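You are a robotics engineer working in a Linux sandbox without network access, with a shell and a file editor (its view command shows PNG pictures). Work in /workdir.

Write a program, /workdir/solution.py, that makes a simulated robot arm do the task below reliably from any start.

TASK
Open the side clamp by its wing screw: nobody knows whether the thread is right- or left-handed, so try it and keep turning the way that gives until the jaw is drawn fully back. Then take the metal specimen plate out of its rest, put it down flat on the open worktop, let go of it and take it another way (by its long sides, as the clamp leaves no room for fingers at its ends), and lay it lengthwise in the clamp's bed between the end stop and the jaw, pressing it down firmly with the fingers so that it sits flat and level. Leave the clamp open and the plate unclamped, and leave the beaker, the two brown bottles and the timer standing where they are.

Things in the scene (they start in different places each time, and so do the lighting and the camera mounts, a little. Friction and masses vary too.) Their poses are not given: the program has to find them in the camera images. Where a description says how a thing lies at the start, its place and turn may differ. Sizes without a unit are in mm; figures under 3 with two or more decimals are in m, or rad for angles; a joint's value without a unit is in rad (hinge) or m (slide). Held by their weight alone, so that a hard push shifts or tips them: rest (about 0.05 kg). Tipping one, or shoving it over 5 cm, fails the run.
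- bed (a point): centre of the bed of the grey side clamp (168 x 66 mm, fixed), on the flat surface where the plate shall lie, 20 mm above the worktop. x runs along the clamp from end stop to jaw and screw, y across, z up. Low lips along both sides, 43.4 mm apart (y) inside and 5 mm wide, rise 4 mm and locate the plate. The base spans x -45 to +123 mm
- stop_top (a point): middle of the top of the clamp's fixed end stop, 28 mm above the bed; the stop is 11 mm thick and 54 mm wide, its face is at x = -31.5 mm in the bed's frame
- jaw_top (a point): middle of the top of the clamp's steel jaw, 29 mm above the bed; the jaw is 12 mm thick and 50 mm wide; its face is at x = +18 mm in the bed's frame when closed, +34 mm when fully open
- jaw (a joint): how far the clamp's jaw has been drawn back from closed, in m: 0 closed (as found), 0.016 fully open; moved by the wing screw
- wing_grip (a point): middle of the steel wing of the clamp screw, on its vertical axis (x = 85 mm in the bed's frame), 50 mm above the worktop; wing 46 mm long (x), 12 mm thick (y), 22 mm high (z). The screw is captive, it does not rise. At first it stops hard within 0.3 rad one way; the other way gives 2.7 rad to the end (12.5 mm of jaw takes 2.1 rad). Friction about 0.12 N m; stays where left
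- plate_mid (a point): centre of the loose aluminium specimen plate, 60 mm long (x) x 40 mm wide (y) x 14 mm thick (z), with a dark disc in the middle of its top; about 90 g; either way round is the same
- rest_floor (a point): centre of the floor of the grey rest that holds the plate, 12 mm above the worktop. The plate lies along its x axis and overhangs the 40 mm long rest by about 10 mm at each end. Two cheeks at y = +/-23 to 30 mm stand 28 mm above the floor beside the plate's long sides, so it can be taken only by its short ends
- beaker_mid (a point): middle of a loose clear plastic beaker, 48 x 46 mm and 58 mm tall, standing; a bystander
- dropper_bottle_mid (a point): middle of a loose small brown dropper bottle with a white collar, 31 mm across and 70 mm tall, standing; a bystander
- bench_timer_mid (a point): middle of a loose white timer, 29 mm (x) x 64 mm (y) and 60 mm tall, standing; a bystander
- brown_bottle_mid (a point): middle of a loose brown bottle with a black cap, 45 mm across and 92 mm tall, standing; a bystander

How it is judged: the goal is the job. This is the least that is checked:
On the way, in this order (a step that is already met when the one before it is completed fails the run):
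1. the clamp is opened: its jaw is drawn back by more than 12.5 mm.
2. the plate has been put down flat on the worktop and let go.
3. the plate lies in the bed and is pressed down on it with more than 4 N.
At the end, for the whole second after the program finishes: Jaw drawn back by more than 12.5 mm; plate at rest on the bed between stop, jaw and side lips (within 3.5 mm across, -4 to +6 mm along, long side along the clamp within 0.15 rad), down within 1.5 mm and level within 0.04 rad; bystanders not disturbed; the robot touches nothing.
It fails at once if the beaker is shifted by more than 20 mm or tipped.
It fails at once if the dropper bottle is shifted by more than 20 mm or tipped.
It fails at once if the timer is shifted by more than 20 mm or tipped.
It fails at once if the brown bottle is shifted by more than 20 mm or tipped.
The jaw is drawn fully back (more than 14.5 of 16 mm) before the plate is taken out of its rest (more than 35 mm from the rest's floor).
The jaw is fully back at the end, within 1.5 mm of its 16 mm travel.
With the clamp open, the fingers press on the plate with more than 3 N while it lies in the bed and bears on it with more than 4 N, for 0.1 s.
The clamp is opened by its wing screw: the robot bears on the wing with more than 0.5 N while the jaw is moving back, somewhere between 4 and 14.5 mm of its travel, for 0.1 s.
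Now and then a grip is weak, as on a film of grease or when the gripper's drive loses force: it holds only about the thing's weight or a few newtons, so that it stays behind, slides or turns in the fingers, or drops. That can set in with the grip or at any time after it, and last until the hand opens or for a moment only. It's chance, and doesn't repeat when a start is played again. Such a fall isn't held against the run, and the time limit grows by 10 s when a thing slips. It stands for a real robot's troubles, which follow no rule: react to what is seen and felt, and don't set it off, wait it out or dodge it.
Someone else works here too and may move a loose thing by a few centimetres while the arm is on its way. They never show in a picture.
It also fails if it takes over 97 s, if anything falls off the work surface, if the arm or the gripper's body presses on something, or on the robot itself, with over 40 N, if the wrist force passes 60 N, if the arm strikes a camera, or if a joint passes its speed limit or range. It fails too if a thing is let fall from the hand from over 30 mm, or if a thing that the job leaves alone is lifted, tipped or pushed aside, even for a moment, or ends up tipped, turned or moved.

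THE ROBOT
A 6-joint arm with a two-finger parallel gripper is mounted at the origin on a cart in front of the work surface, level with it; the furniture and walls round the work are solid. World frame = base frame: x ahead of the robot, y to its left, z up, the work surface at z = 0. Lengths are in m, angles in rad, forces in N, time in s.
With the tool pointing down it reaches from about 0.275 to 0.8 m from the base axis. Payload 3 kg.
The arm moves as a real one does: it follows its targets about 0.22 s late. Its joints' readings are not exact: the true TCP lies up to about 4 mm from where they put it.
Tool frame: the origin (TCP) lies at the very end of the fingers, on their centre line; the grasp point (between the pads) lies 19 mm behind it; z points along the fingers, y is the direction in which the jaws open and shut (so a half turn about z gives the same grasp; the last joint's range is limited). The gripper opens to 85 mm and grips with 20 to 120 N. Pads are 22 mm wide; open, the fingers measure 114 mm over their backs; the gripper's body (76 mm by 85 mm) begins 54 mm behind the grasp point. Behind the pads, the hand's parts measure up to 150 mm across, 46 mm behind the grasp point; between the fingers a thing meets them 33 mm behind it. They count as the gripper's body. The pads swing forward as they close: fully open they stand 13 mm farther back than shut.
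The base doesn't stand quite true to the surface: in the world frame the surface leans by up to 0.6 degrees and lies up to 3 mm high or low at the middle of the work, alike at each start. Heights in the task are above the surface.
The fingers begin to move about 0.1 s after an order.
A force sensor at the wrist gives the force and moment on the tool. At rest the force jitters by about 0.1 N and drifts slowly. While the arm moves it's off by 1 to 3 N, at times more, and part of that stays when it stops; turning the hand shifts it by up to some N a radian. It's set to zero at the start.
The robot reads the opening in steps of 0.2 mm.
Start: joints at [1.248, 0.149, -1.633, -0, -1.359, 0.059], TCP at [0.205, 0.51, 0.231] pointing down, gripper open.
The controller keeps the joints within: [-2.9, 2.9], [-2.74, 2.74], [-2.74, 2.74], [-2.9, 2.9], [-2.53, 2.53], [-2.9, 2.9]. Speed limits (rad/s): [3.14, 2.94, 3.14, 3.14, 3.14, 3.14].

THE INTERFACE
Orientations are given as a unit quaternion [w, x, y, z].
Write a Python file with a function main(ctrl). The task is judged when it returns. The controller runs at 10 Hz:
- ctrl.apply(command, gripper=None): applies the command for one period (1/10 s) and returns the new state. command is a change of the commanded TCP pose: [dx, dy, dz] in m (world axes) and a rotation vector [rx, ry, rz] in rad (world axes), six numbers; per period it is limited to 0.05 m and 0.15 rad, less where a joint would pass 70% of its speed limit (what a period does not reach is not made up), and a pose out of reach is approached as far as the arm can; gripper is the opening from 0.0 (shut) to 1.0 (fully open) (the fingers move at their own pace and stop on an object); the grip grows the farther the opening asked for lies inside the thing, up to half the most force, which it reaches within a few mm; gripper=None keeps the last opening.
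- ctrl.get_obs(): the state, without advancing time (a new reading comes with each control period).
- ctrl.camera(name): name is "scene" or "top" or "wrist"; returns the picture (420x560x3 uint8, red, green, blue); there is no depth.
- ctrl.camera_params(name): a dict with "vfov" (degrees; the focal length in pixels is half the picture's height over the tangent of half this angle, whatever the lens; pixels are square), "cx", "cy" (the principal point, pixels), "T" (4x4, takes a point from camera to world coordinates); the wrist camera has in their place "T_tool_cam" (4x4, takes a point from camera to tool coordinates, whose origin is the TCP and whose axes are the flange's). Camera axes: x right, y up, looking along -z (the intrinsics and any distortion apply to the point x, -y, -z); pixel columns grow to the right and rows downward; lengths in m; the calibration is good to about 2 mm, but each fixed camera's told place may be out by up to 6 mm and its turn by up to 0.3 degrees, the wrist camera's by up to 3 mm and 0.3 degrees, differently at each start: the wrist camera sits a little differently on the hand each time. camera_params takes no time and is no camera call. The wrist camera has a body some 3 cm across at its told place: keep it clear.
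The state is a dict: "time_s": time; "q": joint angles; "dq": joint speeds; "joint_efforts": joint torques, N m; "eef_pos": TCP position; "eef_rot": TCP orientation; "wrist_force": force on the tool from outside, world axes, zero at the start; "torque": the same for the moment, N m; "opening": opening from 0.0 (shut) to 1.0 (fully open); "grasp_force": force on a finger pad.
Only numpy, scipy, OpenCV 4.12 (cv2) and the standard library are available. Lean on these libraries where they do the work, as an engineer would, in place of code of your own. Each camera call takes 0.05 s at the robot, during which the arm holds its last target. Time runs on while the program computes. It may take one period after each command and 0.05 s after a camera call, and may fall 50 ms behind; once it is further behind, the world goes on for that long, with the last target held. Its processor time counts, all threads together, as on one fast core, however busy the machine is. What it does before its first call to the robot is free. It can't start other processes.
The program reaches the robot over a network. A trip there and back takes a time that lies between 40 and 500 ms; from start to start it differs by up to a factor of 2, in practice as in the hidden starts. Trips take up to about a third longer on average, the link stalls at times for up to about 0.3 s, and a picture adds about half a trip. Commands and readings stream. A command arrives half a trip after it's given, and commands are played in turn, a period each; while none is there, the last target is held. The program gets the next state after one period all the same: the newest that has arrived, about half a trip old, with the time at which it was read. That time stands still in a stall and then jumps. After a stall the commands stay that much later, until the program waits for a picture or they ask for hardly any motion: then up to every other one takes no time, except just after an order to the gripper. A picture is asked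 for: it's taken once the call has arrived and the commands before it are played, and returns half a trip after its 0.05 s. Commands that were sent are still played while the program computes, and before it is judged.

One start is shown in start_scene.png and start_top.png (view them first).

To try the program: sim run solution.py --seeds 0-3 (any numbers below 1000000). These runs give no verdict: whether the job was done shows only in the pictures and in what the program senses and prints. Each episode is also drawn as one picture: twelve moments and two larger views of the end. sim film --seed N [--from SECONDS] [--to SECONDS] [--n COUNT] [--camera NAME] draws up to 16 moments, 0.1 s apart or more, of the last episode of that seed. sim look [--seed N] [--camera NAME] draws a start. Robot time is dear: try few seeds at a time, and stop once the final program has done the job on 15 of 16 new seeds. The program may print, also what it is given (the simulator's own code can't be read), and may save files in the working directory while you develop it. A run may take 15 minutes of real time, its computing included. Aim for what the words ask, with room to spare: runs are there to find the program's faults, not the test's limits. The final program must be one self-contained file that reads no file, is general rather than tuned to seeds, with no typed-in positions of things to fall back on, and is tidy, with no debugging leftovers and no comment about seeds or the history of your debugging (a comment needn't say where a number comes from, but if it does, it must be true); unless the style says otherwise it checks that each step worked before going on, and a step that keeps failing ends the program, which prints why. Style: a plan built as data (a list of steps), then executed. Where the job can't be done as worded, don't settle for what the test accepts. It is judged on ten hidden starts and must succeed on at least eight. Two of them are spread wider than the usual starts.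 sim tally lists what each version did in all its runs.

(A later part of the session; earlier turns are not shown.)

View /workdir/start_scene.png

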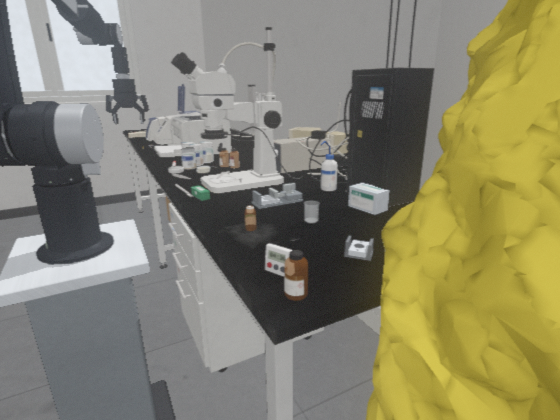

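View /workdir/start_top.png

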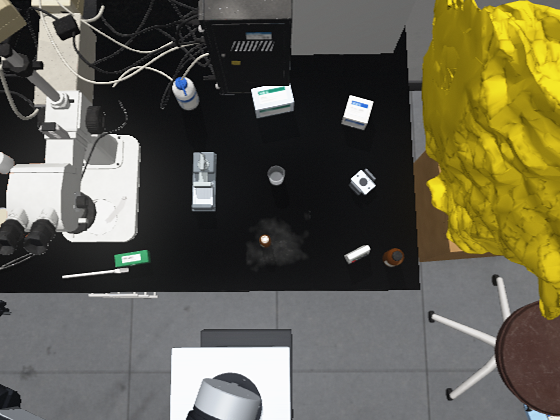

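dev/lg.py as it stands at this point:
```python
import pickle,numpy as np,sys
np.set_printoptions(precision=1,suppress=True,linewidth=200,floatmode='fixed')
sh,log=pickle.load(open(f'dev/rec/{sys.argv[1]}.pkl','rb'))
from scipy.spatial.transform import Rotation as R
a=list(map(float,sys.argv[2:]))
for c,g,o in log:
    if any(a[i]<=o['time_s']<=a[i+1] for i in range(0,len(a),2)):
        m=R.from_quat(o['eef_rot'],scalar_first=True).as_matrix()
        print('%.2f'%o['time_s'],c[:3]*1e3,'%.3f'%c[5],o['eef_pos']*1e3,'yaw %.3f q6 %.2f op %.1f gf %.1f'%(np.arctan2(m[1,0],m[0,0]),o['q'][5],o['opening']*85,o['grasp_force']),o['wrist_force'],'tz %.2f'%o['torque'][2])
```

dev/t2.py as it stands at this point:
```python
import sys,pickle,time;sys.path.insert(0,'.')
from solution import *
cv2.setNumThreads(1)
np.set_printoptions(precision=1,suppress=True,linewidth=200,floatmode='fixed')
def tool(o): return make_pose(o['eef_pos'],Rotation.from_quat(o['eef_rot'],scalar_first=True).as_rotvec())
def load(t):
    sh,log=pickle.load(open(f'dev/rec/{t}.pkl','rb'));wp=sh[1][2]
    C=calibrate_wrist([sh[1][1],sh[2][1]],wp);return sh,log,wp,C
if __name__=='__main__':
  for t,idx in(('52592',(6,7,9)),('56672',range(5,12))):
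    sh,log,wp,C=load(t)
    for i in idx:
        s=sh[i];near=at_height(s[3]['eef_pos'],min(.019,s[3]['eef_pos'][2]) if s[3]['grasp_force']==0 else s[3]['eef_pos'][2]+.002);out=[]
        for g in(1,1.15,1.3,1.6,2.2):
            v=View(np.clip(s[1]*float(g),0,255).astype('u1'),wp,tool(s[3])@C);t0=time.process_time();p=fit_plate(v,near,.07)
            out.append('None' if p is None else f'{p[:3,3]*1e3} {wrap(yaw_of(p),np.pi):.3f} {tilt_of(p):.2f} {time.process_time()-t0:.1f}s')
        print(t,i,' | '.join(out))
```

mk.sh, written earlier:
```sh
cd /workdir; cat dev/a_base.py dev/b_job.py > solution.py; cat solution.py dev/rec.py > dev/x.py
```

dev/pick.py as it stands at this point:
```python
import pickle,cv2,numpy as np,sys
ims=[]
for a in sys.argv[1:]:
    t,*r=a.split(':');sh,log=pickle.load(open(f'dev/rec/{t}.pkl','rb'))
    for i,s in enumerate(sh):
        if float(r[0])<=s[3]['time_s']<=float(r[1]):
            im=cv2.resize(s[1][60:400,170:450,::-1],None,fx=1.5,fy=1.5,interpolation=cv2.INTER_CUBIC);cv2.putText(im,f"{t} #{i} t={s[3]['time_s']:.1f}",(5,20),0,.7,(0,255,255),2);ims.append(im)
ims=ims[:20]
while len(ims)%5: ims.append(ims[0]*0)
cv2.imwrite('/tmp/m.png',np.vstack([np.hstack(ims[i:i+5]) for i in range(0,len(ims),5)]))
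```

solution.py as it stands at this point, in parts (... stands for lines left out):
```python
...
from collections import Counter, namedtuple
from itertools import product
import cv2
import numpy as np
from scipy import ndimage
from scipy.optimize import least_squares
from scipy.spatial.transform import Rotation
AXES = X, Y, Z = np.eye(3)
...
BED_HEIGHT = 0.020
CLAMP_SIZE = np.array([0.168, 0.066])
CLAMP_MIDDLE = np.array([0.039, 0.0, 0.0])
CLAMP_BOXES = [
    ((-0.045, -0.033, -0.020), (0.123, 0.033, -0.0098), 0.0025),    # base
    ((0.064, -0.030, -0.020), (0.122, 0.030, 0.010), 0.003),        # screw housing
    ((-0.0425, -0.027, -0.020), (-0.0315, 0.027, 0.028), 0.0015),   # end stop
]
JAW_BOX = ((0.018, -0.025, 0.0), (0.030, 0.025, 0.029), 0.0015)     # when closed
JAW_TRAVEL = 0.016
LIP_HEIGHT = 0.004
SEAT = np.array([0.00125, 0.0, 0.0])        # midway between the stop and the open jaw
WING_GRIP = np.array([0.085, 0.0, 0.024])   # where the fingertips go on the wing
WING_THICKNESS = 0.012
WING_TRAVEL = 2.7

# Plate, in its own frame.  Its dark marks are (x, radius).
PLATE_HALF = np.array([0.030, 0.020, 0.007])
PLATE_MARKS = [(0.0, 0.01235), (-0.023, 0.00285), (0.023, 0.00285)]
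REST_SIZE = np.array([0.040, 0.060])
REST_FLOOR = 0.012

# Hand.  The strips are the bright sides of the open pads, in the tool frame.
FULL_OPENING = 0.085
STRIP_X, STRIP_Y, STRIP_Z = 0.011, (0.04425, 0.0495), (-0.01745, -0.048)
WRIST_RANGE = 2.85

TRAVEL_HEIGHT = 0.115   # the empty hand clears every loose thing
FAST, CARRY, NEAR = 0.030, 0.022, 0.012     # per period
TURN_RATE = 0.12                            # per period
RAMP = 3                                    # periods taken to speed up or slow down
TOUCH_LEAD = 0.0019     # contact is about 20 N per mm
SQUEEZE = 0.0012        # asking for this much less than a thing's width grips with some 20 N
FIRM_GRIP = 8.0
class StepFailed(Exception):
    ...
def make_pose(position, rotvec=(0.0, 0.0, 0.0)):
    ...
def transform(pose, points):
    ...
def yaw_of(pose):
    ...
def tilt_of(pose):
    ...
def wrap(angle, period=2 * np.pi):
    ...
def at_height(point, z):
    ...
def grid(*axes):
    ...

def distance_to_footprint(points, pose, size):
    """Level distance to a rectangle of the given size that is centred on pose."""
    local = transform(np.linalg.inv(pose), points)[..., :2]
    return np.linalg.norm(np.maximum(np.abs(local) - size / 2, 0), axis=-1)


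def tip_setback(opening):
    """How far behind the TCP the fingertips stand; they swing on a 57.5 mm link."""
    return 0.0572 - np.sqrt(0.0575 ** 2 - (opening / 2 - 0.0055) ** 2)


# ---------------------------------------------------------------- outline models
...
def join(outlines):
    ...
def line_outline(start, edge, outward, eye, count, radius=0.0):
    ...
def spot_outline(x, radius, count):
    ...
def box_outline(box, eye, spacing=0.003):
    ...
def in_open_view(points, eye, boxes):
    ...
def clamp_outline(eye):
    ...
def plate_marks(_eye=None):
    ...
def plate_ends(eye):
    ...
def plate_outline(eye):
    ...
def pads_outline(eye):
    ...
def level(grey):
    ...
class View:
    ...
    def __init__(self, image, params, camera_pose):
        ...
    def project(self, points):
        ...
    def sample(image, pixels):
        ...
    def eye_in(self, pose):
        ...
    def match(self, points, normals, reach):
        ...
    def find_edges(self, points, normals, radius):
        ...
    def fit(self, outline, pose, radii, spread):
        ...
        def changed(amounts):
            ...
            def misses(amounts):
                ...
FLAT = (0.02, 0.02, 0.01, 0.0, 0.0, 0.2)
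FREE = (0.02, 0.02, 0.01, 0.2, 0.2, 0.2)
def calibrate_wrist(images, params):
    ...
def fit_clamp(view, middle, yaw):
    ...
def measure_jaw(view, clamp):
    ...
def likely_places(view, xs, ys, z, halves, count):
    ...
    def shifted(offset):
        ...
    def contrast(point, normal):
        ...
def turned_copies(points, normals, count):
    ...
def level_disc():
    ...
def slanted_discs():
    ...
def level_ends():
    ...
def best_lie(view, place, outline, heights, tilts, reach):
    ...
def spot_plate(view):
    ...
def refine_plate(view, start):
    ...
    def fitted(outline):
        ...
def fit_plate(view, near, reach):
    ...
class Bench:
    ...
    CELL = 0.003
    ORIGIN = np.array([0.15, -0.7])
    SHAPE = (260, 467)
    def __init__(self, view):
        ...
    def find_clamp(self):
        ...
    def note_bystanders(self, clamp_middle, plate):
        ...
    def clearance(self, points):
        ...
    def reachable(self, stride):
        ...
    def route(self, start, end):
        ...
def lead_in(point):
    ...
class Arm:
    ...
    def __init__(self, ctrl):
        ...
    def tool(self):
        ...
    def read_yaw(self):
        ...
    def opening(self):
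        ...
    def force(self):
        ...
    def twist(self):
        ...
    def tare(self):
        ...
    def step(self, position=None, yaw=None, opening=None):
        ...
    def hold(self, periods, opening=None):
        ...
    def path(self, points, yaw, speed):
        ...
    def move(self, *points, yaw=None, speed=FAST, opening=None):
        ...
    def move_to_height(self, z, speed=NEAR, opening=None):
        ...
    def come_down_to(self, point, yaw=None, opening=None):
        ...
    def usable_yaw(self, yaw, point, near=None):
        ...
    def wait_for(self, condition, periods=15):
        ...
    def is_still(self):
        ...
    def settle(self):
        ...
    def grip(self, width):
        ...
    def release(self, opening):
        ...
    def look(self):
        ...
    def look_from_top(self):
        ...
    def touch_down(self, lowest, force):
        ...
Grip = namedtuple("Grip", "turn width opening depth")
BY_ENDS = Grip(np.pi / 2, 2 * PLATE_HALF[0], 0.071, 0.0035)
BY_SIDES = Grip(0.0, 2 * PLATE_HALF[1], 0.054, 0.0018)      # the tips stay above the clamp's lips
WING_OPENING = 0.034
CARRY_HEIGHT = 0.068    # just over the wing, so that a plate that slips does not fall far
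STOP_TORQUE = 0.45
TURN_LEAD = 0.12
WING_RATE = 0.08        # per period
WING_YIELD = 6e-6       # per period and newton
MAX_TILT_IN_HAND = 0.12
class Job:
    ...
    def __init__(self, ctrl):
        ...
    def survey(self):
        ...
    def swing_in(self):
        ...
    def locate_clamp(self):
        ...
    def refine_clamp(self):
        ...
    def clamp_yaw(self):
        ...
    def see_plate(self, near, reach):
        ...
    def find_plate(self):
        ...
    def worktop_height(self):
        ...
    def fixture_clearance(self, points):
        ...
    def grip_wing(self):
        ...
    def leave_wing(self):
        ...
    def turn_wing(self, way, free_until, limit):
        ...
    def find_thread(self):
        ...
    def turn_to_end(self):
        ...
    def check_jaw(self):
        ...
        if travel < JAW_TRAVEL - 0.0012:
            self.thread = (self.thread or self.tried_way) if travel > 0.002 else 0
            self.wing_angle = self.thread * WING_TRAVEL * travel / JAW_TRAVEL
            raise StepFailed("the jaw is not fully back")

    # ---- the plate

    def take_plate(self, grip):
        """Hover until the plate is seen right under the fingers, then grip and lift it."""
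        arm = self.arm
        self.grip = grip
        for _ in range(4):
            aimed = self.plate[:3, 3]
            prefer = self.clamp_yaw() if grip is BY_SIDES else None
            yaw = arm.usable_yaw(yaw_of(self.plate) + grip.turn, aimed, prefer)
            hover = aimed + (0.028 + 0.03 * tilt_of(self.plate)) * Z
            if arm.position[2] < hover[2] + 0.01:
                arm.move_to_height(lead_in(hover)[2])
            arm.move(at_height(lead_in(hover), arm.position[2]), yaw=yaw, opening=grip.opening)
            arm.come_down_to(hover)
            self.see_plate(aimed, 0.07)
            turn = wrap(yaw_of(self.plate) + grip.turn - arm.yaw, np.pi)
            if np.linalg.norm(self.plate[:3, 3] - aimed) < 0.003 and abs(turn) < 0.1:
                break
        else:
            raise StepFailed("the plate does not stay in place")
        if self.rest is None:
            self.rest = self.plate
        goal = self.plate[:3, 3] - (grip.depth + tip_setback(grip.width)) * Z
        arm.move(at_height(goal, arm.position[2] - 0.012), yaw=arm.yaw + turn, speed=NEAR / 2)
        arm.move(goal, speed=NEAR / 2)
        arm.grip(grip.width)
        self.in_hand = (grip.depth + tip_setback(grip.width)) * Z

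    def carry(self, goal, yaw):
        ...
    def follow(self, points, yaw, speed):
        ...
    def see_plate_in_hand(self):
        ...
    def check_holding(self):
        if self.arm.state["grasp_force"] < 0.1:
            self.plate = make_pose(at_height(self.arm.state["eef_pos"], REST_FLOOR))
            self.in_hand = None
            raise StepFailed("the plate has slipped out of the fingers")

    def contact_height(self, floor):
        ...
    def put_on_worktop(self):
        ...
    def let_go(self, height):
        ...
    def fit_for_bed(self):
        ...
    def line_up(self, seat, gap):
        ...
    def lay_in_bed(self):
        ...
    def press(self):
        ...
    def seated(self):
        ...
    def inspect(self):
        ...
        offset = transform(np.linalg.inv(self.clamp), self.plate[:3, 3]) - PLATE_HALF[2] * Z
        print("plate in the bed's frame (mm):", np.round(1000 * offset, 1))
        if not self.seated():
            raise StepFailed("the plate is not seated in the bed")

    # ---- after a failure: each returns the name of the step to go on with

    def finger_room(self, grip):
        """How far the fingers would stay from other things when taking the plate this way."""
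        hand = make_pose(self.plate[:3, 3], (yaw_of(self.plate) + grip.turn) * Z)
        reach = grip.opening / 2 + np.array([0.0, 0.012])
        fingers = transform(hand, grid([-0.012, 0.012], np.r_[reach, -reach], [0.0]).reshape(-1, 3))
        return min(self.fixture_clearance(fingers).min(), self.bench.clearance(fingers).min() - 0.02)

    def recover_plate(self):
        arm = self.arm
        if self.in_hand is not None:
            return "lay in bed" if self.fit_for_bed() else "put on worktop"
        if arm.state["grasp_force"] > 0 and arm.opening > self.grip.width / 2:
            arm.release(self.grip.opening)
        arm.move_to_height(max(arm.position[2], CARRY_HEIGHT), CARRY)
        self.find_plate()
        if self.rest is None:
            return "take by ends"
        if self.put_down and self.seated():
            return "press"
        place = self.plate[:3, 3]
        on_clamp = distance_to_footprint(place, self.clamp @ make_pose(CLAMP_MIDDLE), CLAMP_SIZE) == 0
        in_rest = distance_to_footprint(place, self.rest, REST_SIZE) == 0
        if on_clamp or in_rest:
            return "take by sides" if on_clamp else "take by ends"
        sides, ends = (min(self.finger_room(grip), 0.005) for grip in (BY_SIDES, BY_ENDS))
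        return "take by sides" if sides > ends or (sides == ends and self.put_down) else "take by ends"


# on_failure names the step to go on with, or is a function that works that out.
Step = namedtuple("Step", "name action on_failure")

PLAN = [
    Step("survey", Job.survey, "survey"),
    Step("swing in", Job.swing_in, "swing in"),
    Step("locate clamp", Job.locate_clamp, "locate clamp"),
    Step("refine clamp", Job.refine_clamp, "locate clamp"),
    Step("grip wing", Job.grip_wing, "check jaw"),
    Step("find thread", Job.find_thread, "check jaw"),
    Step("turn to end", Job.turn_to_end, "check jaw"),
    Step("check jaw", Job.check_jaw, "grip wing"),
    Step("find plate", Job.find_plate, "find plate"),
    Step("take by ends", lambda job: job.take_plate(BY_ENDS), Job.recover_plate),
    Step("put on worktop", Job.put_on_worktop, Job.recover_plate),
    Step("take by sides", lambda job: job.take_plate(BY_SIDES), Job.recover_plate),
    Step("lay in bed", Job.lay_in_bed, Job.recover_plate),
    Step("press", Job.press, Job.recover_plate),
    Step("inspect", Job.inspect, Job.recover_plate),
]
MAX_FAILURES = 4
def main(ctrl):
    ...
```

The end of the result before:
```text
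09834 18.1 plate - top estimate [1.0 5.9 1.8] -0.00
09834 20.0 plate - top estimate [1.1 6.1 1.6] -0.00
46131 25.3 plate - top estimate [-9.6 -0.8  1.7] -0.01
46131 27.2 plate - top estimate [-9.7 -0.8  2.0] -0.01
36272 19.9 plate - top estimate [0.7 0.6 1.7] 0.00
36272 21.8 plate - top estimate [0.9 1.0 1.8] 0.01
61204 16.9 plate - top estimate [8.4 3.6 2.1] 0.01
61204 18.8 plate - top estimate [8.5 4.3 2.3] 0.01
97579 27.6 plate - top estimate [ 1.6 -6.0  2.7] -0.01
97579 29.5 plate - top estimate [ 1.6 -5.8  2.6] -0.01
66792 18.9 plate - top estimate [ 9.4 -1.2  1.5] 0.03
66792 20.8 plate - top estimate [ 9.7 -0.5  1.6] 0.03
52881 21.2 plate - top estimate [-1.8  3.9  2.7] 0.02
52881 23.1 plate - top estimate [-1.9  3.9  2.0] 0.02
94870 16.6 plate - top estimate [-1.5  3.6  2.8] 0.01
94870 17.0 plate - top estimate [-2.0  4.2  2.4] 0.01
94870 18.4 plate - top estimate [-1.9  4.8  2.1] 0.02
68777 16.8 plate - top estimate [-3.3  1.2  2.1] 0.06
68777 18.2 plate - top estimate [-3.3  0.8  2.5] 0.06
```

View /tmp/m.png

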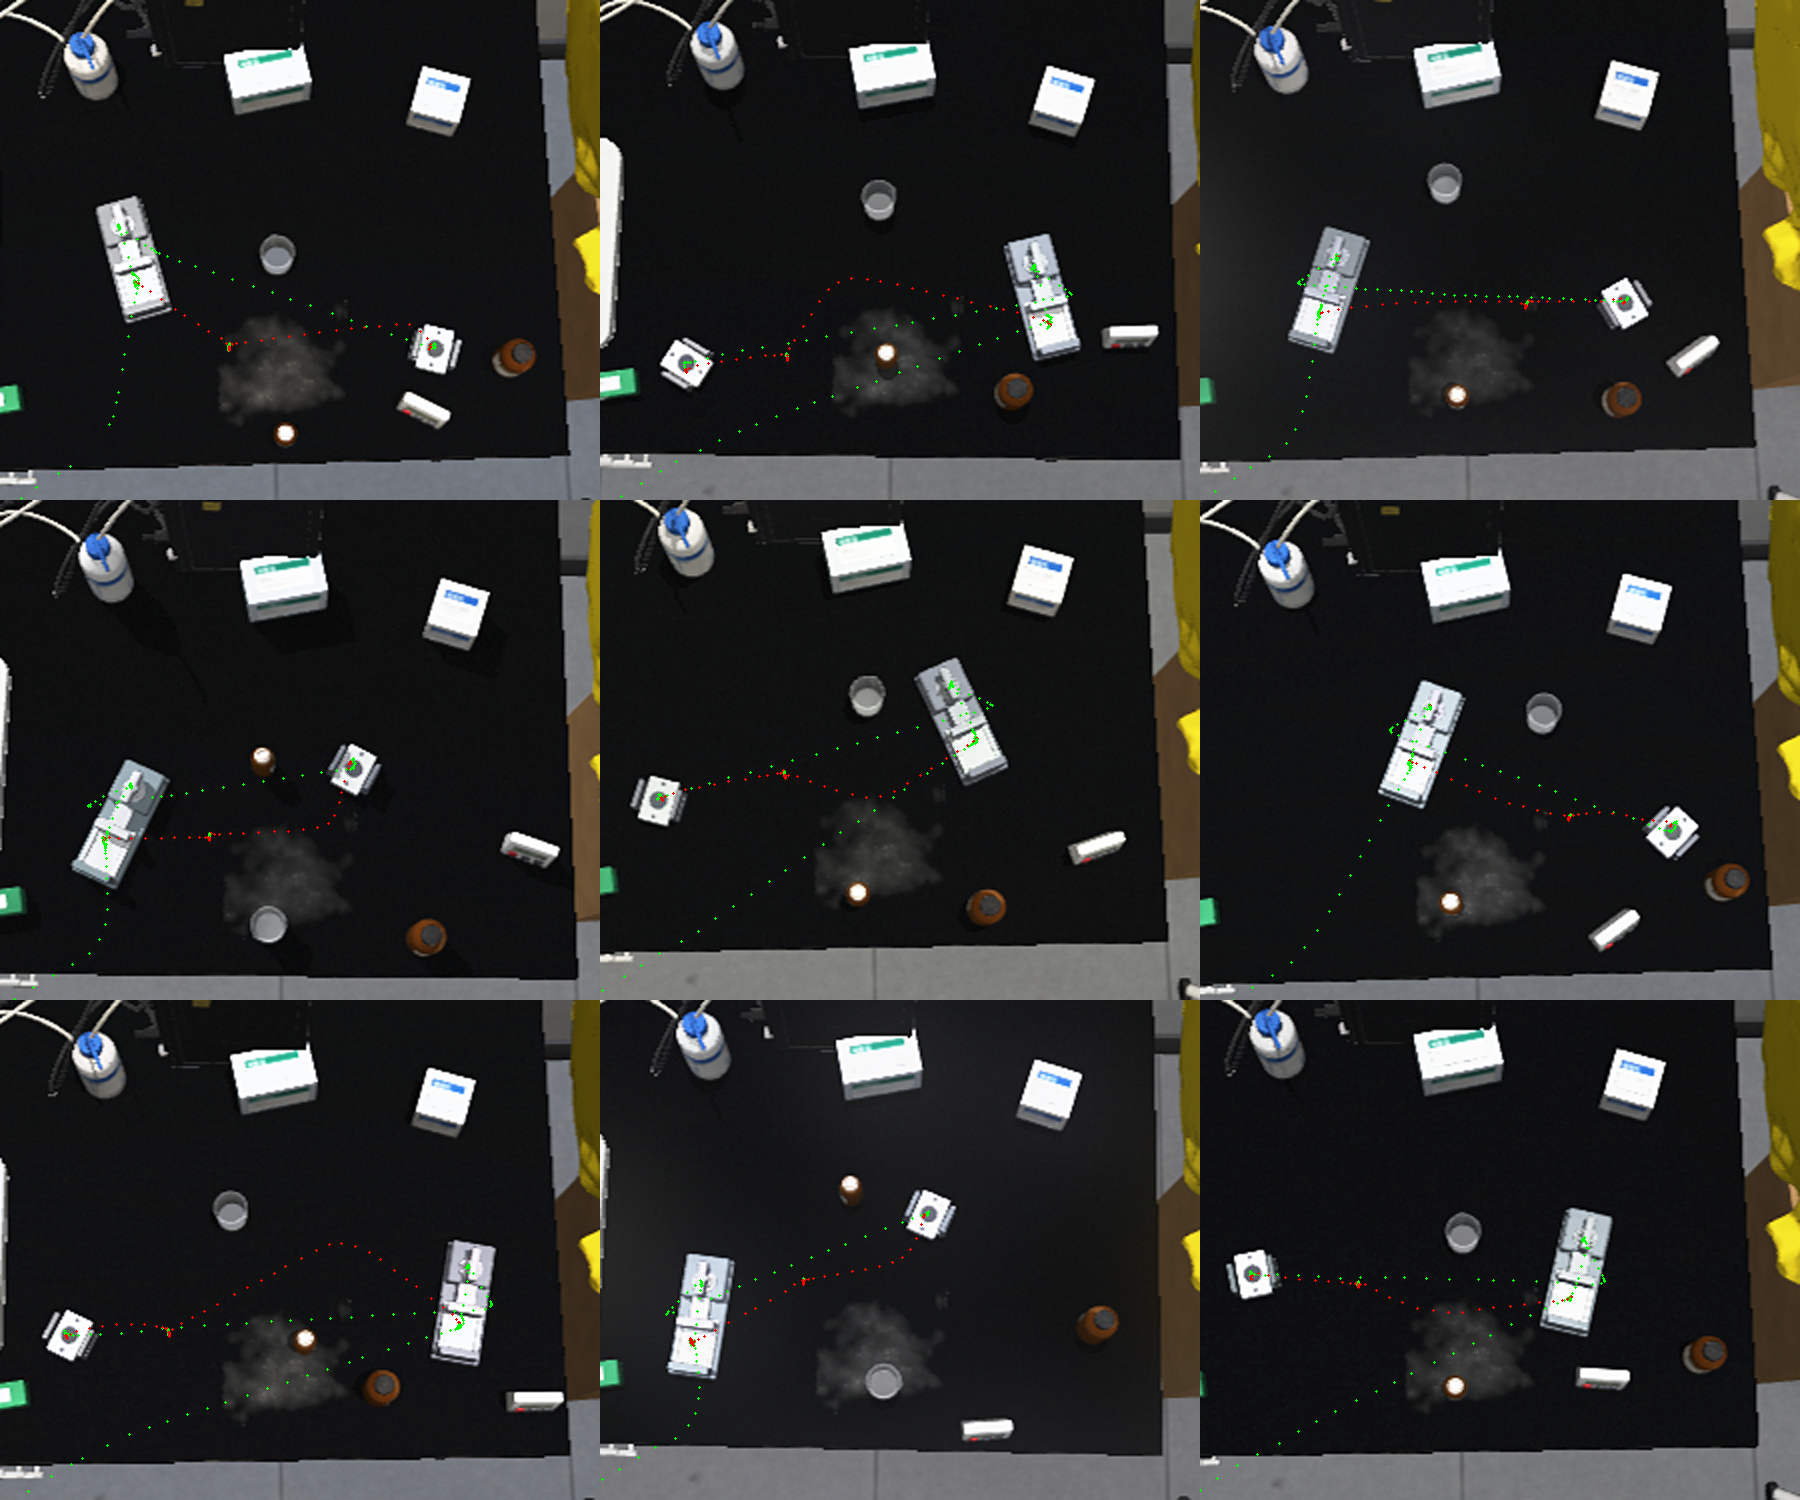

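```bash
cd /workdir; python3 - <<'E'
s=open('dev/a_base.py').read()
def rep(a,b):
    global s
    assert s.count(a)==1,(s.count(a),a); s=s.replace(a,b)
def between(a,b,new):
    global s
    i=s.index(a);j=s.index(b,i);s=s[:i]+new+s[j:]
rep('''JAW_TRAVEL = 0.016
''','''OPEN_CLAMP_BOXES = CLAMP_BOXES + [
    ((-0.0315, -0.0267, -0.010), (0.064, 0.0267, 0.004), 0.0),      # bed with its lips
    ((0.034, -0.025, 0.0), (0.046, 0.025, 0.029), 0.0),             # jaw
    ((0.046, -0.012, 0.0), (0.064, 0.012, 0.010), 0.0),             # bar behind the jaw
    ((0.061, -0.024, 0.010), (0.109, 0.024, 0.041), 0.0),           # sweep of the wing
]
JAW_TRAVEL = 0.016
''')
rep('''REST_SIZE = np.array([0.040, 0.060])
REST_FLOOR = 0.012
''','''
# Rest, in the frame of the plate that lies in it.
REST_SIZE = np.array([0.040, 0.060])
REST_FLOOR = 0.012
REST_BOXES = [
    ((-0.020, -0.030, -0.019), (0.020, 0.030, -0.007), 0.0),        # floor
    ((-0.020, -0.030, -0.007), (0.020, -0.023, 0.021), 0.0),        # cheeks
    ((-0.020, 0.023, -0.007), (0.020, 0.030, 0.021), 0.0),
]
''')
rep('''def tip_setback(''','''def highest_under(points, pose, boxes):
    """The height of the highest of the boxes, placed at pose, that any point stands over."""
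    local = transform(np.linalg.inv(pose), points)[:, :2]
    tops = [pose[2, 3] + high[2] for low, high, _ in boxes
            if np.all((local > low[:2]) & (local < high[:2]), axis=1).any()]
    return max(tops, default=-np.inf)


def tip_setback(''')
open('dev/a_base.py','w').write(s)

s=open('dev/b_job.py').read()
between('    def finger_room','# on_failure names','''    def recover_plate(self):
        arm = self.arm
        if self.in_hand is not None:
            return "lay in bed" if self.fit_for_bed() else "put on worktop"
        if arm.opening > self.grip.width / 2:
            arm.release(self.grip.opening)
        arm.move_to_height(max(arm.position[2], CARRY_HEIGHT), CARRY)
        self.find_plate()
        if self.rest is None:
            return "take by ends"
        if self.put_down and self.seated():
            return "press"
        grips = (BY_SIDES, BY_ENDS) if self.put_down else (BY_ENDS, BY_SIDES)
        grip = min(grips, key=lambda g: max(self.tip_height(g), self.plate[2, 3] + 0.001))
        return "take by sides" if grip is BY_SIDES else "take by ends"


''')
rep('''    def take_plate(self, grip):''','''    def tip_height(self, grip):
        """How low the fingertips can go beside the plate, given what stands under them."""
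        hand = make_pose(self.plate[:3, 3], (yaw_of(self.plate) + grip.turn) * Z)
        out = np.linspace(grip.width / 2, grip.opening / 2 + 0.012, 6)
        fingers = grid(np.linspace(-0.015, 0.015, 7), np.r_[out, -out], [0.0]).reshape(-1, 3)
        fingers = transform(hand, fingers)
        under = max(highest_under(fingers, self.clamp, OPEN_CLAMP_BOXES),
                    highest_under(fingers, self.rest, REST_BOXES))
        crowded = max(0.0, 0.010 - self.bench.clearance(fingers).min())
        return max(self.plate[2, 3] - grip.depth, under + 0.0015) + crowded / 2

    def take_plate(self, grip):''')
rep('''        goal = self.plate[:3, 3] - (grip.depth + tip_setback(grip.width)) * Z
''','''        tips = self.tip_height(grip)
        if tips > self.plate[2, 3] + PLATE_HALF[2] - 0.002:
            raise StepFailed("there is no room for the fingers beside the plate")
        goal = at_height(self.plate[:3, 3], tips - tip_setback(grip.width))
''')
rep('''        self.in_hand = (grip.depth + tip_setback(grip.width)) * Z
''','''        self.in_hand = self.plate[:3, 3] - goal
''')
rep('''        if self.arm.state["grasp_force"] < 0.1:
            self.plate = make_pose(at_height(self.arm.state["eef_pos"], REST_FLOOR))
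''','''        arm, where = self.arm, self.arm.state["eef_pos"]
        if not arm.wait_for(lambda: arm.state["grasp_force"] > 0.05, 3):
            self.plate = make_pose(at_height(where, REST_FLOOR))
''')
rep('''"""Hover until the plate is seen right under the fingers, then grip and lift it."""''','''"""Hover until the plate is seen right under the fingers, then grip it."""''')
open('dev/b_job.py','w').write(s)
E
cat > dev/fault.py <<'E'


class _Fault:
    """Dev harness: lets go of the plate by itself at a chosen moment."""
    def __init__(s,c,when): s.c=c;s.when=list(when);s.g=1;s.n=0;s.t=0;s.off=0;s.o=c.get_obs();s.w=0
    def get_obs(s): return s.c.get_obs()
    def camera_params(s,n): return s.c.camera_params(n)
    def camera(s,n): return s.c.camera(n)
    def apply(s,c,g=None):
        if g is not None: s.g=g
        w=round(s.g*85)
        if w!=s.w: s.w=w;s.t=0;s.p0=s.o['eef_pos']
        s.t+=1
        if s.when and not s.off and s.w==s.when[0][0] and s.o['grasp_force']>5 and s.when[0][1](s):
            s.off=s.when.pop(0)[2];print('   FAULT at %.1f'%s.o['time_s'],s.o['eef_pos'])
        if s.off:
            s.off-=1;g=s.g+(.05 if s.w>20 else .15) if s.off else s.g
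        s.o=s.c.apply(c,g);return s.o
_main2=main
def main(ctrl):
    _main2(_Fault(ctrl,WHEN))
E
mkf(){ sh dev/mk.sh; (cat solution.py; echo "$1"; cat dev/fault.py dev/rec.py) > dev/f.py; }
mkf "d=lambda s:np.linalg.norm((s.o['eef_pos']-s.p0)[:2])
WHEN=[(11,lambda s:s.t>32,12),(59,lambda s:s.o['eef_pos'][2]>.016,5),(39,lambda s:d(s)>.04,5)]"; sim run dev/f.py --seeds 10
```

```text
seed 10: ran (75.5 s, 0.46 s of it while the program computed)
  peaks (forces smoothed over 0.04 s; joint_speed as a share of its limit): {'wrist_N': 19.95, 'joint_speed': 0.42}
  printed:
      0.0 s  survey: done
      2.8 s  swing in: done
      3.9 s  locate clamp: done
      5.3 s  refine clamp: done
      7.8 s  grip wing: done
      9.7 s  find thread: done
       FAULT at 10.5 [0.5762 0.0549 0.0463]
     10.8 s  turn to end: failed, the wing stays behind in the fingers
    jaw drawn back 4.1 mm
     12.9 s  check jaw: failed, the jaw is not fully back
     15.6 s  grip wing: done
     15.6 s  find thread: done
     19.1 s  turn to end: done
    jaw drawn back 16.2 mm
     21.2 s  check jaw: done
     25.3 s  find plate: done
     29.5 s  take by ends: done
       FAULT at 30.5 [ 0.5006 -0.3391  0.0171]
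     31.0 s  put on worktop: failed, the plate has slipped out of the fingers
     37.0 s  take by ends: done
     44.7 s  put on worktop: done
     50.9 s  take by sides: done
       FAULT at 53.0 [ 0.5086 -0.1213  0.0707]
     53.8 s  lay in bed: failed, the plate has slipped out of the fingers
     59.6 s  take by sides: done
    bed felt +0.6 mm from where it was seen
     68.5 s  lay in bed: done
    pressed with 19 N, top +0.1 mm from its seated height
     72.6 s  press: done
    plate in the bed's frame (mm): [0.9 0.2 0.5]
     74.1 s  inspect: done
    job done
    tag 36272
seed 10 drawn, picture: /workdir/pics/film_17_10.png
1 run
```

```bash
cd /workdir; mkf(){ sh dev/mk.sh; (cat solution.py; echo "$1"; cat dev/fault.py dev/rec.py) > dev/f.py; }
mkf "d=lambda s:np.linalg.norm((s.o['eef_pos']-s.p0)[:2])
_orig=Job.lay_in_bed
_J=[]
_init=Job.__init__
def _i(self,c): _init(self,c);_J.append(self)
Job.__init__=_i
near=lambda s:np.linalg.norm((s.o['eef_pos']-_J[0].clamp[:3,3])[:2])
WHEN=[(59,lambda s:s.o['eef_pos'][2]>.058,5),(39,lambda s:near(s)<.05,5)]"; sim run dev/f.py --seeds 8-9
```

```text
seed 8: ran (57.85 s, 2.29 s of it while the program computed)
  peaks (forces smoothed over 0.04 s; joint_speed as a share of its limit): {'wrist_N': 10.45, 'joint_speed': 0.36}
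  printed:
      0.0 s  survey: done
      3.0 s  swing in: done
      4.2 s  locate clamp: done
      5.5 s  refine clamp: done
      7.8 s  grip wing: done
      9.5 s  find thread: done
     13.5 s  turn to end: done
    jaw drawn back 16.7 mm
     15.6 s  check jaw: done
     18.1 s  find plate: done
     22.1 s  take by ends: done
       FAULT at 23.5 [ 0.4494 -0.3352  0.0616]
     24.1 s  put on worktop: failed, the plate has slipped out of the fingers
     31.4 s  take by sides: done
     31.4 s  lay in bed: failed, the plate has to be put down on the worktop first
     38.8 s  put on worktop: done
     42.6 s  take by sides: done
       FAULT at 46.3 [0.5384 0.0379 0.0858]
     48.0 s  lay in bed: failed, the plate has slipped out of the fingers
     52.0 s  take by ends: failed, the wrist camera does not see the plate
    giving up: the plate is not to be seen near where it was
    tag 09834
seed 9: ran (36.64 s, 0.82 s of it while the program computed)
  peaks (forces smoothed over 0.04 s; joint_speed as a share of its limit): {'wrist_N': 17.38, 'joint_speed': 0.37}
  printed:
      0.0 s  survey: done
      3.7 s  swing in: done
      4.8 s  locate clamp: done
      6.1 s  refine clamp: done
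      8.4 s  grip wing: done
      9.1 s  find thread: done
     20.1 s  turn to end: done
    jaw drawn back 16.2 mm
     22.3 s  check jaw: done
     25.2 s  find plate: done
     29.2 s  take by ends: done
       FAULT at 30.6 [0.4205 0.1585 0.0613]
     31.2 s  put on worktop: failed, the plate has slipped out of the fingers
    giving up: the plate is not to be seen near where it was
    tag 46131
seed 8 drawn, picture: /workdir/pics/film_19_8.png
seed 9 drawn, picture: /workdir/pics/film_19_9.png
2 run
```

```bash
cd /workdir; sed -i 's/s\[1\]\[60:400,170:450,::-1\]/s[1][40:380,140:420,::-1]/' dev/pick.py; python3 dev/pick.py 09834:24:31 09834:47:60 46131:30:40
```

View /tmp/m.png

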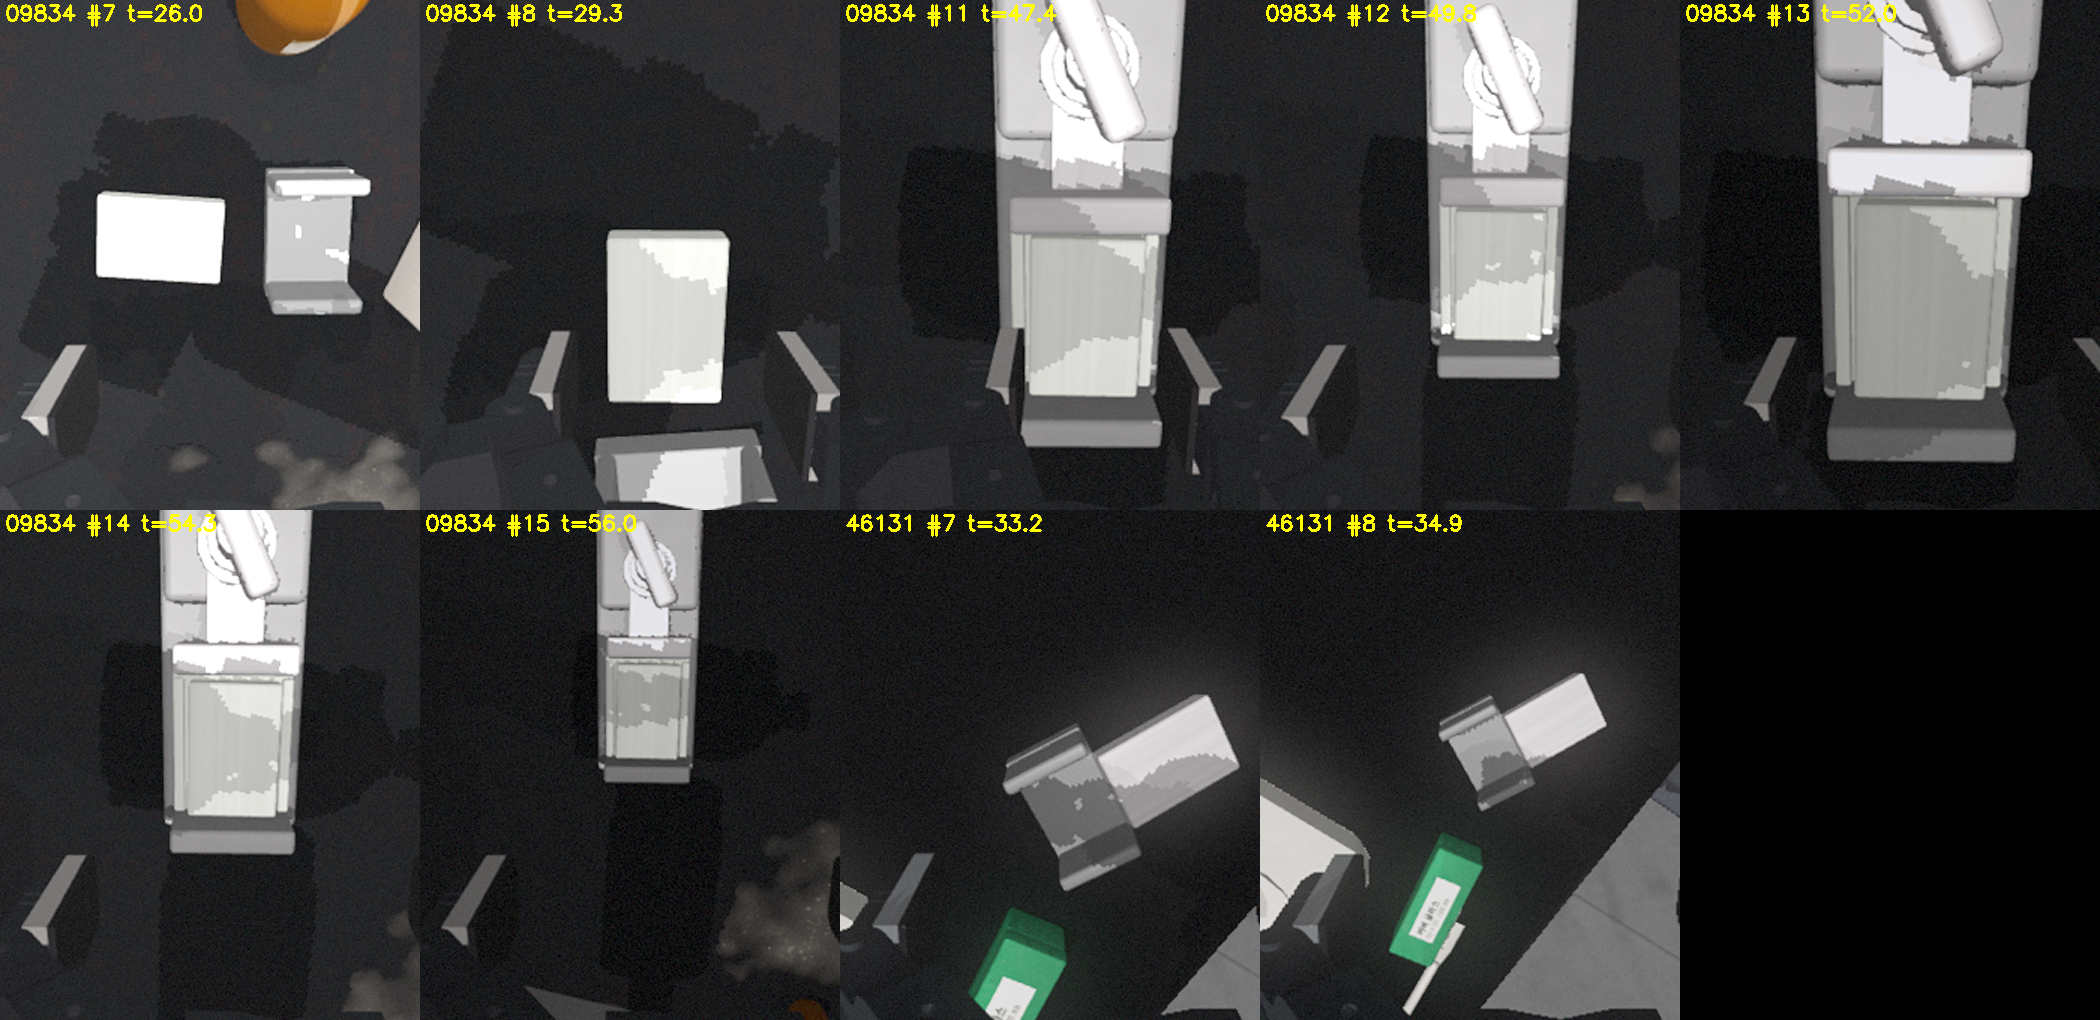

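```bash
cd /workdir; mkf(){ sh dev/mk.sh; (cat solution.py; echo "$1"; cat dev/fault.py dev/rec.py) > dev/f.py; }
mkf "_J=[]
_init=Job.__init__
def _i(self,c): _init(self,c);_J.append(self)
Job.__init__=_i
_tp=Job.take_plate;_n=[0]
def _t(self,g):
    _n[0]+=1
    if _n[0]==1: self.plate=self.plate@make_pose([.02,.025,0],.3*Z);print('   SHIFTED')
    _tp(self,g)
Job.take_plate=_t
near=lambda s:np.linalg.norm((s.o['eef_pos']-_J[0].clamp[:3,3])[:2])
WHEN=[(39,lambda s:near(s)<(.075 if _J[0].clamp[1,3]>0 else .105),5)]"; sim run dev/f.py --seeds 6-7
```

```text
seed 6: ran (49.18 s, 0.12 s of it while the program computed)
  peaks (forces smoothed over 0.04 s; joint_speed as a share of its limit): {'wrist_N': 23.8, 'joint_speed': 0.35}
  printed:
      0.0 s  survey: done
      2.7 s  swing in: done
      3.8 s  locate clamp: done
      5.1 s  refine clamp: done
      7.4 s  grip wing: done
      9.2 s  find thread: done
     13.1 s  turn to end: done
    jaw drawn back 16.2 mm
     15.3 s  check jaw: done
     17.8 s  find plate: done
       SHIFTED
     24.3 s  take by ends: done
     32.1 s  put on worktop: done
     37.7 s  take by sides: done
       FAULT at 39.9 [0.4705 0.075  0.0751]
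     40.5 s  lay in bed: failed, the plate has slipped out of the fingers
    pressed with 23 N, top +0.2 mm from its seated height
     46.3 s  press: done
    plate in the bed's frame (mm): [ 0.6 -0.3  0.7]
     47.8 s  inspect: done
    job done
    tag 94870
seed 7: ran (52.73 s, 2.12 s of it while the program computed)
  peaks (forces smoothed over 0.04 s; joint_speed as a share of its limit): {'wrist_N': 14.47, 'joint_speed': 0.35}
  printed:
      0.0 s  survey: done
      3.4 s  swing in: done
      4.4 s  locate clamp: done
      6.0 s  refine clamp: done
      8.3 s  grip wing: done
      9.9 s  find thread: done
     13.8 s  turn to end: done
    jaw drawn back 16.1 mm
     15.9 s  check jaw: done
     18.6 s  find plate: done
       SHIFTED
     25.0 s  take by ends: done
     32.2 s  put on worktop: done
     37.0 s  take by sides: done
       FAULT at 39.5 [ 0.4945 -0.1612  0.0778]
     40.1 s  lay in bed: failed, the plate has slipped out of the fingers
     46.6 s  take by ends: failed, the wrist camera does not see the plate
    giving up: the plate is not to be seen near where it was
    tag 68777
seed 6 drawn, picture: /workdir/pics/film_21_6.png
seed 7 drawn, picture: /workdir/pics/film_21_7.png
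2 run
```

```bash
cd /workdir; python3 dev/pick.py 68777:39:60; python3 dev/lg.py 68777 39 40.4
```

View /tmp/m.png

```text
39.02 [  2.4 -21.1   1.6] -0.000 [495.2 -58.9  70.1] yaw -0.240 q6 0.19 op 39.3 gf 19.2 [-0.0 -0.5 -0.8] tz 0.01
39.12 [  2.4 -21.1   1.6] -0.000 [491.8 -77.0  70.8] yaw -0.240 q6 0.15 op 39.3 gf 19.2 [ 1.2  1.7 -0.2] tz -0.01
39.23 [  2.4 -21.1   1.6] -0.000 [488.5 -98.7  71.2] yaw -0.240 q6 0.11 op 39.3 gf 19.2 [-0.3 -0.5 -1.2] tz -0.01
39.33 [  2.4 -21.1   1.6] -0.000 [ 490.3 -119.4   74.1] yaw -0.240 q6 0.07 op 39.3 gf 19.2 [ 0.3  0.5 -0.7] tz 0.00
39.42 [  2.4 -21.1   1.6] -0.000 [ 492.2 -138.5   76.1] yaw -0.240 q6 0.03 op 39.3 gf 19.2 [ 0.6 -0.5  0.4] tz 0.01
39.52 [  2.4 -21.1   1.6] -0.000 [ 494.5 -161.2   77.8] yaw -0.241 q6 -0.01 op 39.3 gf 19.2 [ 0.7 -0.7 -1.8] tz -0.01
39.62 [  2.4 -21.1   1.6] -0.000 [ 496.8 -182.2   79.4] yaw -0.241 q6 -0.05 op 39.3 gf 19.2 [-0.7 -0.8 -1.0] tz -0.01
39.72 [  1.6 -14.0   1.0] -0.000 [ 498.9 -201.4   80.9] yaw -0.241 q6 -0.08 op 39.3 gf 19.2 [-1.3 -1.2 -0.5] tz -0.01
39.83 [ 0.8 -7.0  0.5] -0.000 [ 501.5 -224.0   82.9] yaw -0.241 q6 -0.12 op 42.9 gf 0.0 [ 0.3 -1.8  0.8] tz 0.00
39.92 [0.0 0.0 0.0] 0.000 [ 503.4 -241.0   84.1] yaw -0.242 q6 -0.15 op 42.9 gf 0.0 [-0.5 -1.8  0.9] tz -0.00
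40.01 [0.0 0.0 0.0] 0.000 [ 505.2 -253.8   84.3] yaw -0.242 q6 -0.16 op 42.9 gf 0.0 [-0.2 -2.0  1.1] tz 0.00
40.12 [0.0 0.0 0.0] 0.000 [ 506.2 -262.2   83.4] yaw -0.242 q6 -0.18 op 42.9 gf 0.0 [-0.3 -1.0  0.1] tz 0.00
40.22 [0.0 0.0 0.0] 0.000 [ 506.5 -265.0   82.8] yaw -0.241 q6 -0.18 op 38.8 gf 0.0 [ 0.2 -0.3  0.3] tz -0.00
40.32 [0.0 0.0 0.0] 0.000 [ 506.9 -266.1   82.8] yaw -0.240 q6 -0.19 op 38.8 gf 0.0 [-0.2 -0.6  0.0] tz 0.00
```

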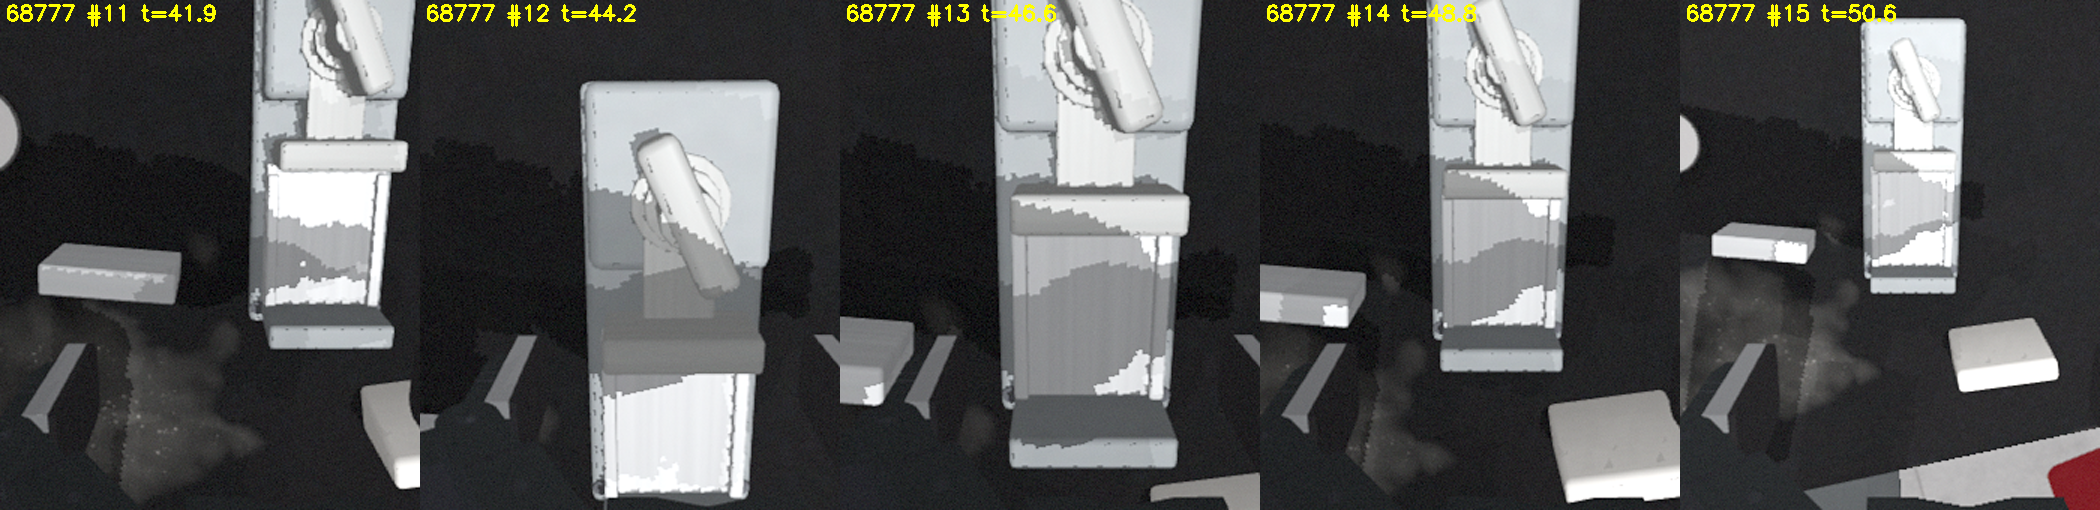

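```bash
cd /workdir; cat > dev/t9.py <<'E'
import sys;sys.path.insert(0,'dev')
from t2 import *
import solution as S
orig=S.refine_plate
def rp(v,st):
    p=orig(v,st)
    if p is not None:
        pts,n=plate_marks();gl=(v.sample(v.grey,v.project(transform(p,pts+.002*n)))>215).mean()
        def sides(eye):
            a,b=plate_ends(eye);k=abs(b[:,1])>.6;return a[k],b[k]
        print('      marks/ends/corners',[round(float(v.fit(part,p,(2,),np.zeros(6))[1]),2) for part in(plate_marks,plate_ends,sides)],'glare %.2f tilt %.2f'%(gl,tilt_of(p)),p[:3,3]*1e3)
    return p
S.refine_plate=rp
for t,idx,gs in(('52592',(6,7,9),(1.15,1.3,1.6,2.2)),('56672',(5,6,7,8,9),(2.2,)),('68777',(11,12),(1,)),('09834',(12,),(1,))):
    sh,log,wp,C=load(t)
    for i in idx:
        s=sh[i];near=at_height(s[3]['eef_pos'],min(.019,s[3]['eef_pos'][2]) if s[3]['grasp_force']==0 else s[3]['eef_pos'][2]+.002)
        for g in gs:
            print(t,i,g,end='');v=View(np.clip(s[1]*float(g),0,255).astype('u1'),wp,tool(s[3])@C)
            if fit_plate(v,near if g>1 else at_height(near,.012),.09) is None:print(' none')
E
OMP_NUM_THREADS=1 python3 dev/t9.py
```

```text
52592 6 1.15      marks/ends/corners [1.0, 1.0, 1.0] glare 1.00 tilt 0.00 [ 565.6 -318.2   22.1]
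52592 6 1.3      marks/ends/corners [0.0, 1.0, 1.0] glare 1.00 tilt 0.00 [ 565.6 -318.2   22.1]
52592 6 1.6      marks/ends/corners [0.0, 1.0, 1.0] glare 1.00 tilt 0.00 [ 565.7 -318.2   22.3]
52592 6 2.2      marks/ends/corners [0.0, 1.0, 1.0] glare 1.00 tilt 0.00 [ 565.8 -318.0   22.4]
52592 7 1.15      marks/ends/corners [0.66, 1.0, 1.0] glare 1.00 tilt 0.00 [ 565.3 -318.4   20.0]
52592 7 1.3      marks/ends/corners [0.0, 1.0, 1.0] glare 1.00 tilt 0.00 [ 565.6 -317.7   21.5]
52592 7 1.6      marks/ends/corners [0.0, 1.0, 1.0] glare 1.00 tilt 0.00 [ 565.6 -317.7   21.6]
52592 7 2.2      marks/ends/corners [0.0, 0.97, 0.91] glare 1.00 tilt 0.00 [ 565.7 -317.6   21.9]
52592 9 1.15      marks/ends/corners [1.0, 1.0, 1.0] glare 0.00 tilt 0.00 [ 565.6 -318.7   22.5]
52592 9 1.3      marks/ends/corners [1.0, 1.0, 1.0] glare 0.00 tilt 0.00 [ 565.6 -318.7   22.7]
52592 9 1.6      marks/ends/corners [1.0, 1.0, 1.0] glare 1.00 tilt 0.00 [ 565.4 -319.0   21.8]
52592 9 2.2      marks/ends/corners [0.0, 1.0, 1.0] glare 1.00 tilt 0.00 [ 565.4 -319.2   19.2]
56672 5 2.2      marks/ends/corners [0.0, 0.97, 0.91] glare 1.00 tilt 0.00 [551.9  34.3  23.1]
56672 6 2.2      marks/ends/corners [0.0, 0.97, 0.91] glare 1.00 tilt 0.00 [551.5  33.8  22.3]
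56672 7 2.2      marks/ends/corners [0.0, 0.97, 1.0] glare 1.00 tilt 0.00 [519.0 -97.5  32.9]
56672 8 2.2      marks/ends/corners [0.0, 0.71, 0.86] glare 1.00 tilt 0.00 [519.5 -97.2  10.3]
56672 9 2.2      marks/ends/corners [0.0, 0.71, 0.86] glare 1.00 tilt 0.00 [519.3 -97.3   9.7]
68777 11 1 none
68777 12 1 none
09834 12 1      marks/ends/corners [0.09, 0.71, 0.12] glare 0.59 tilt 0.00 [534.9  59.6   6.6]
```

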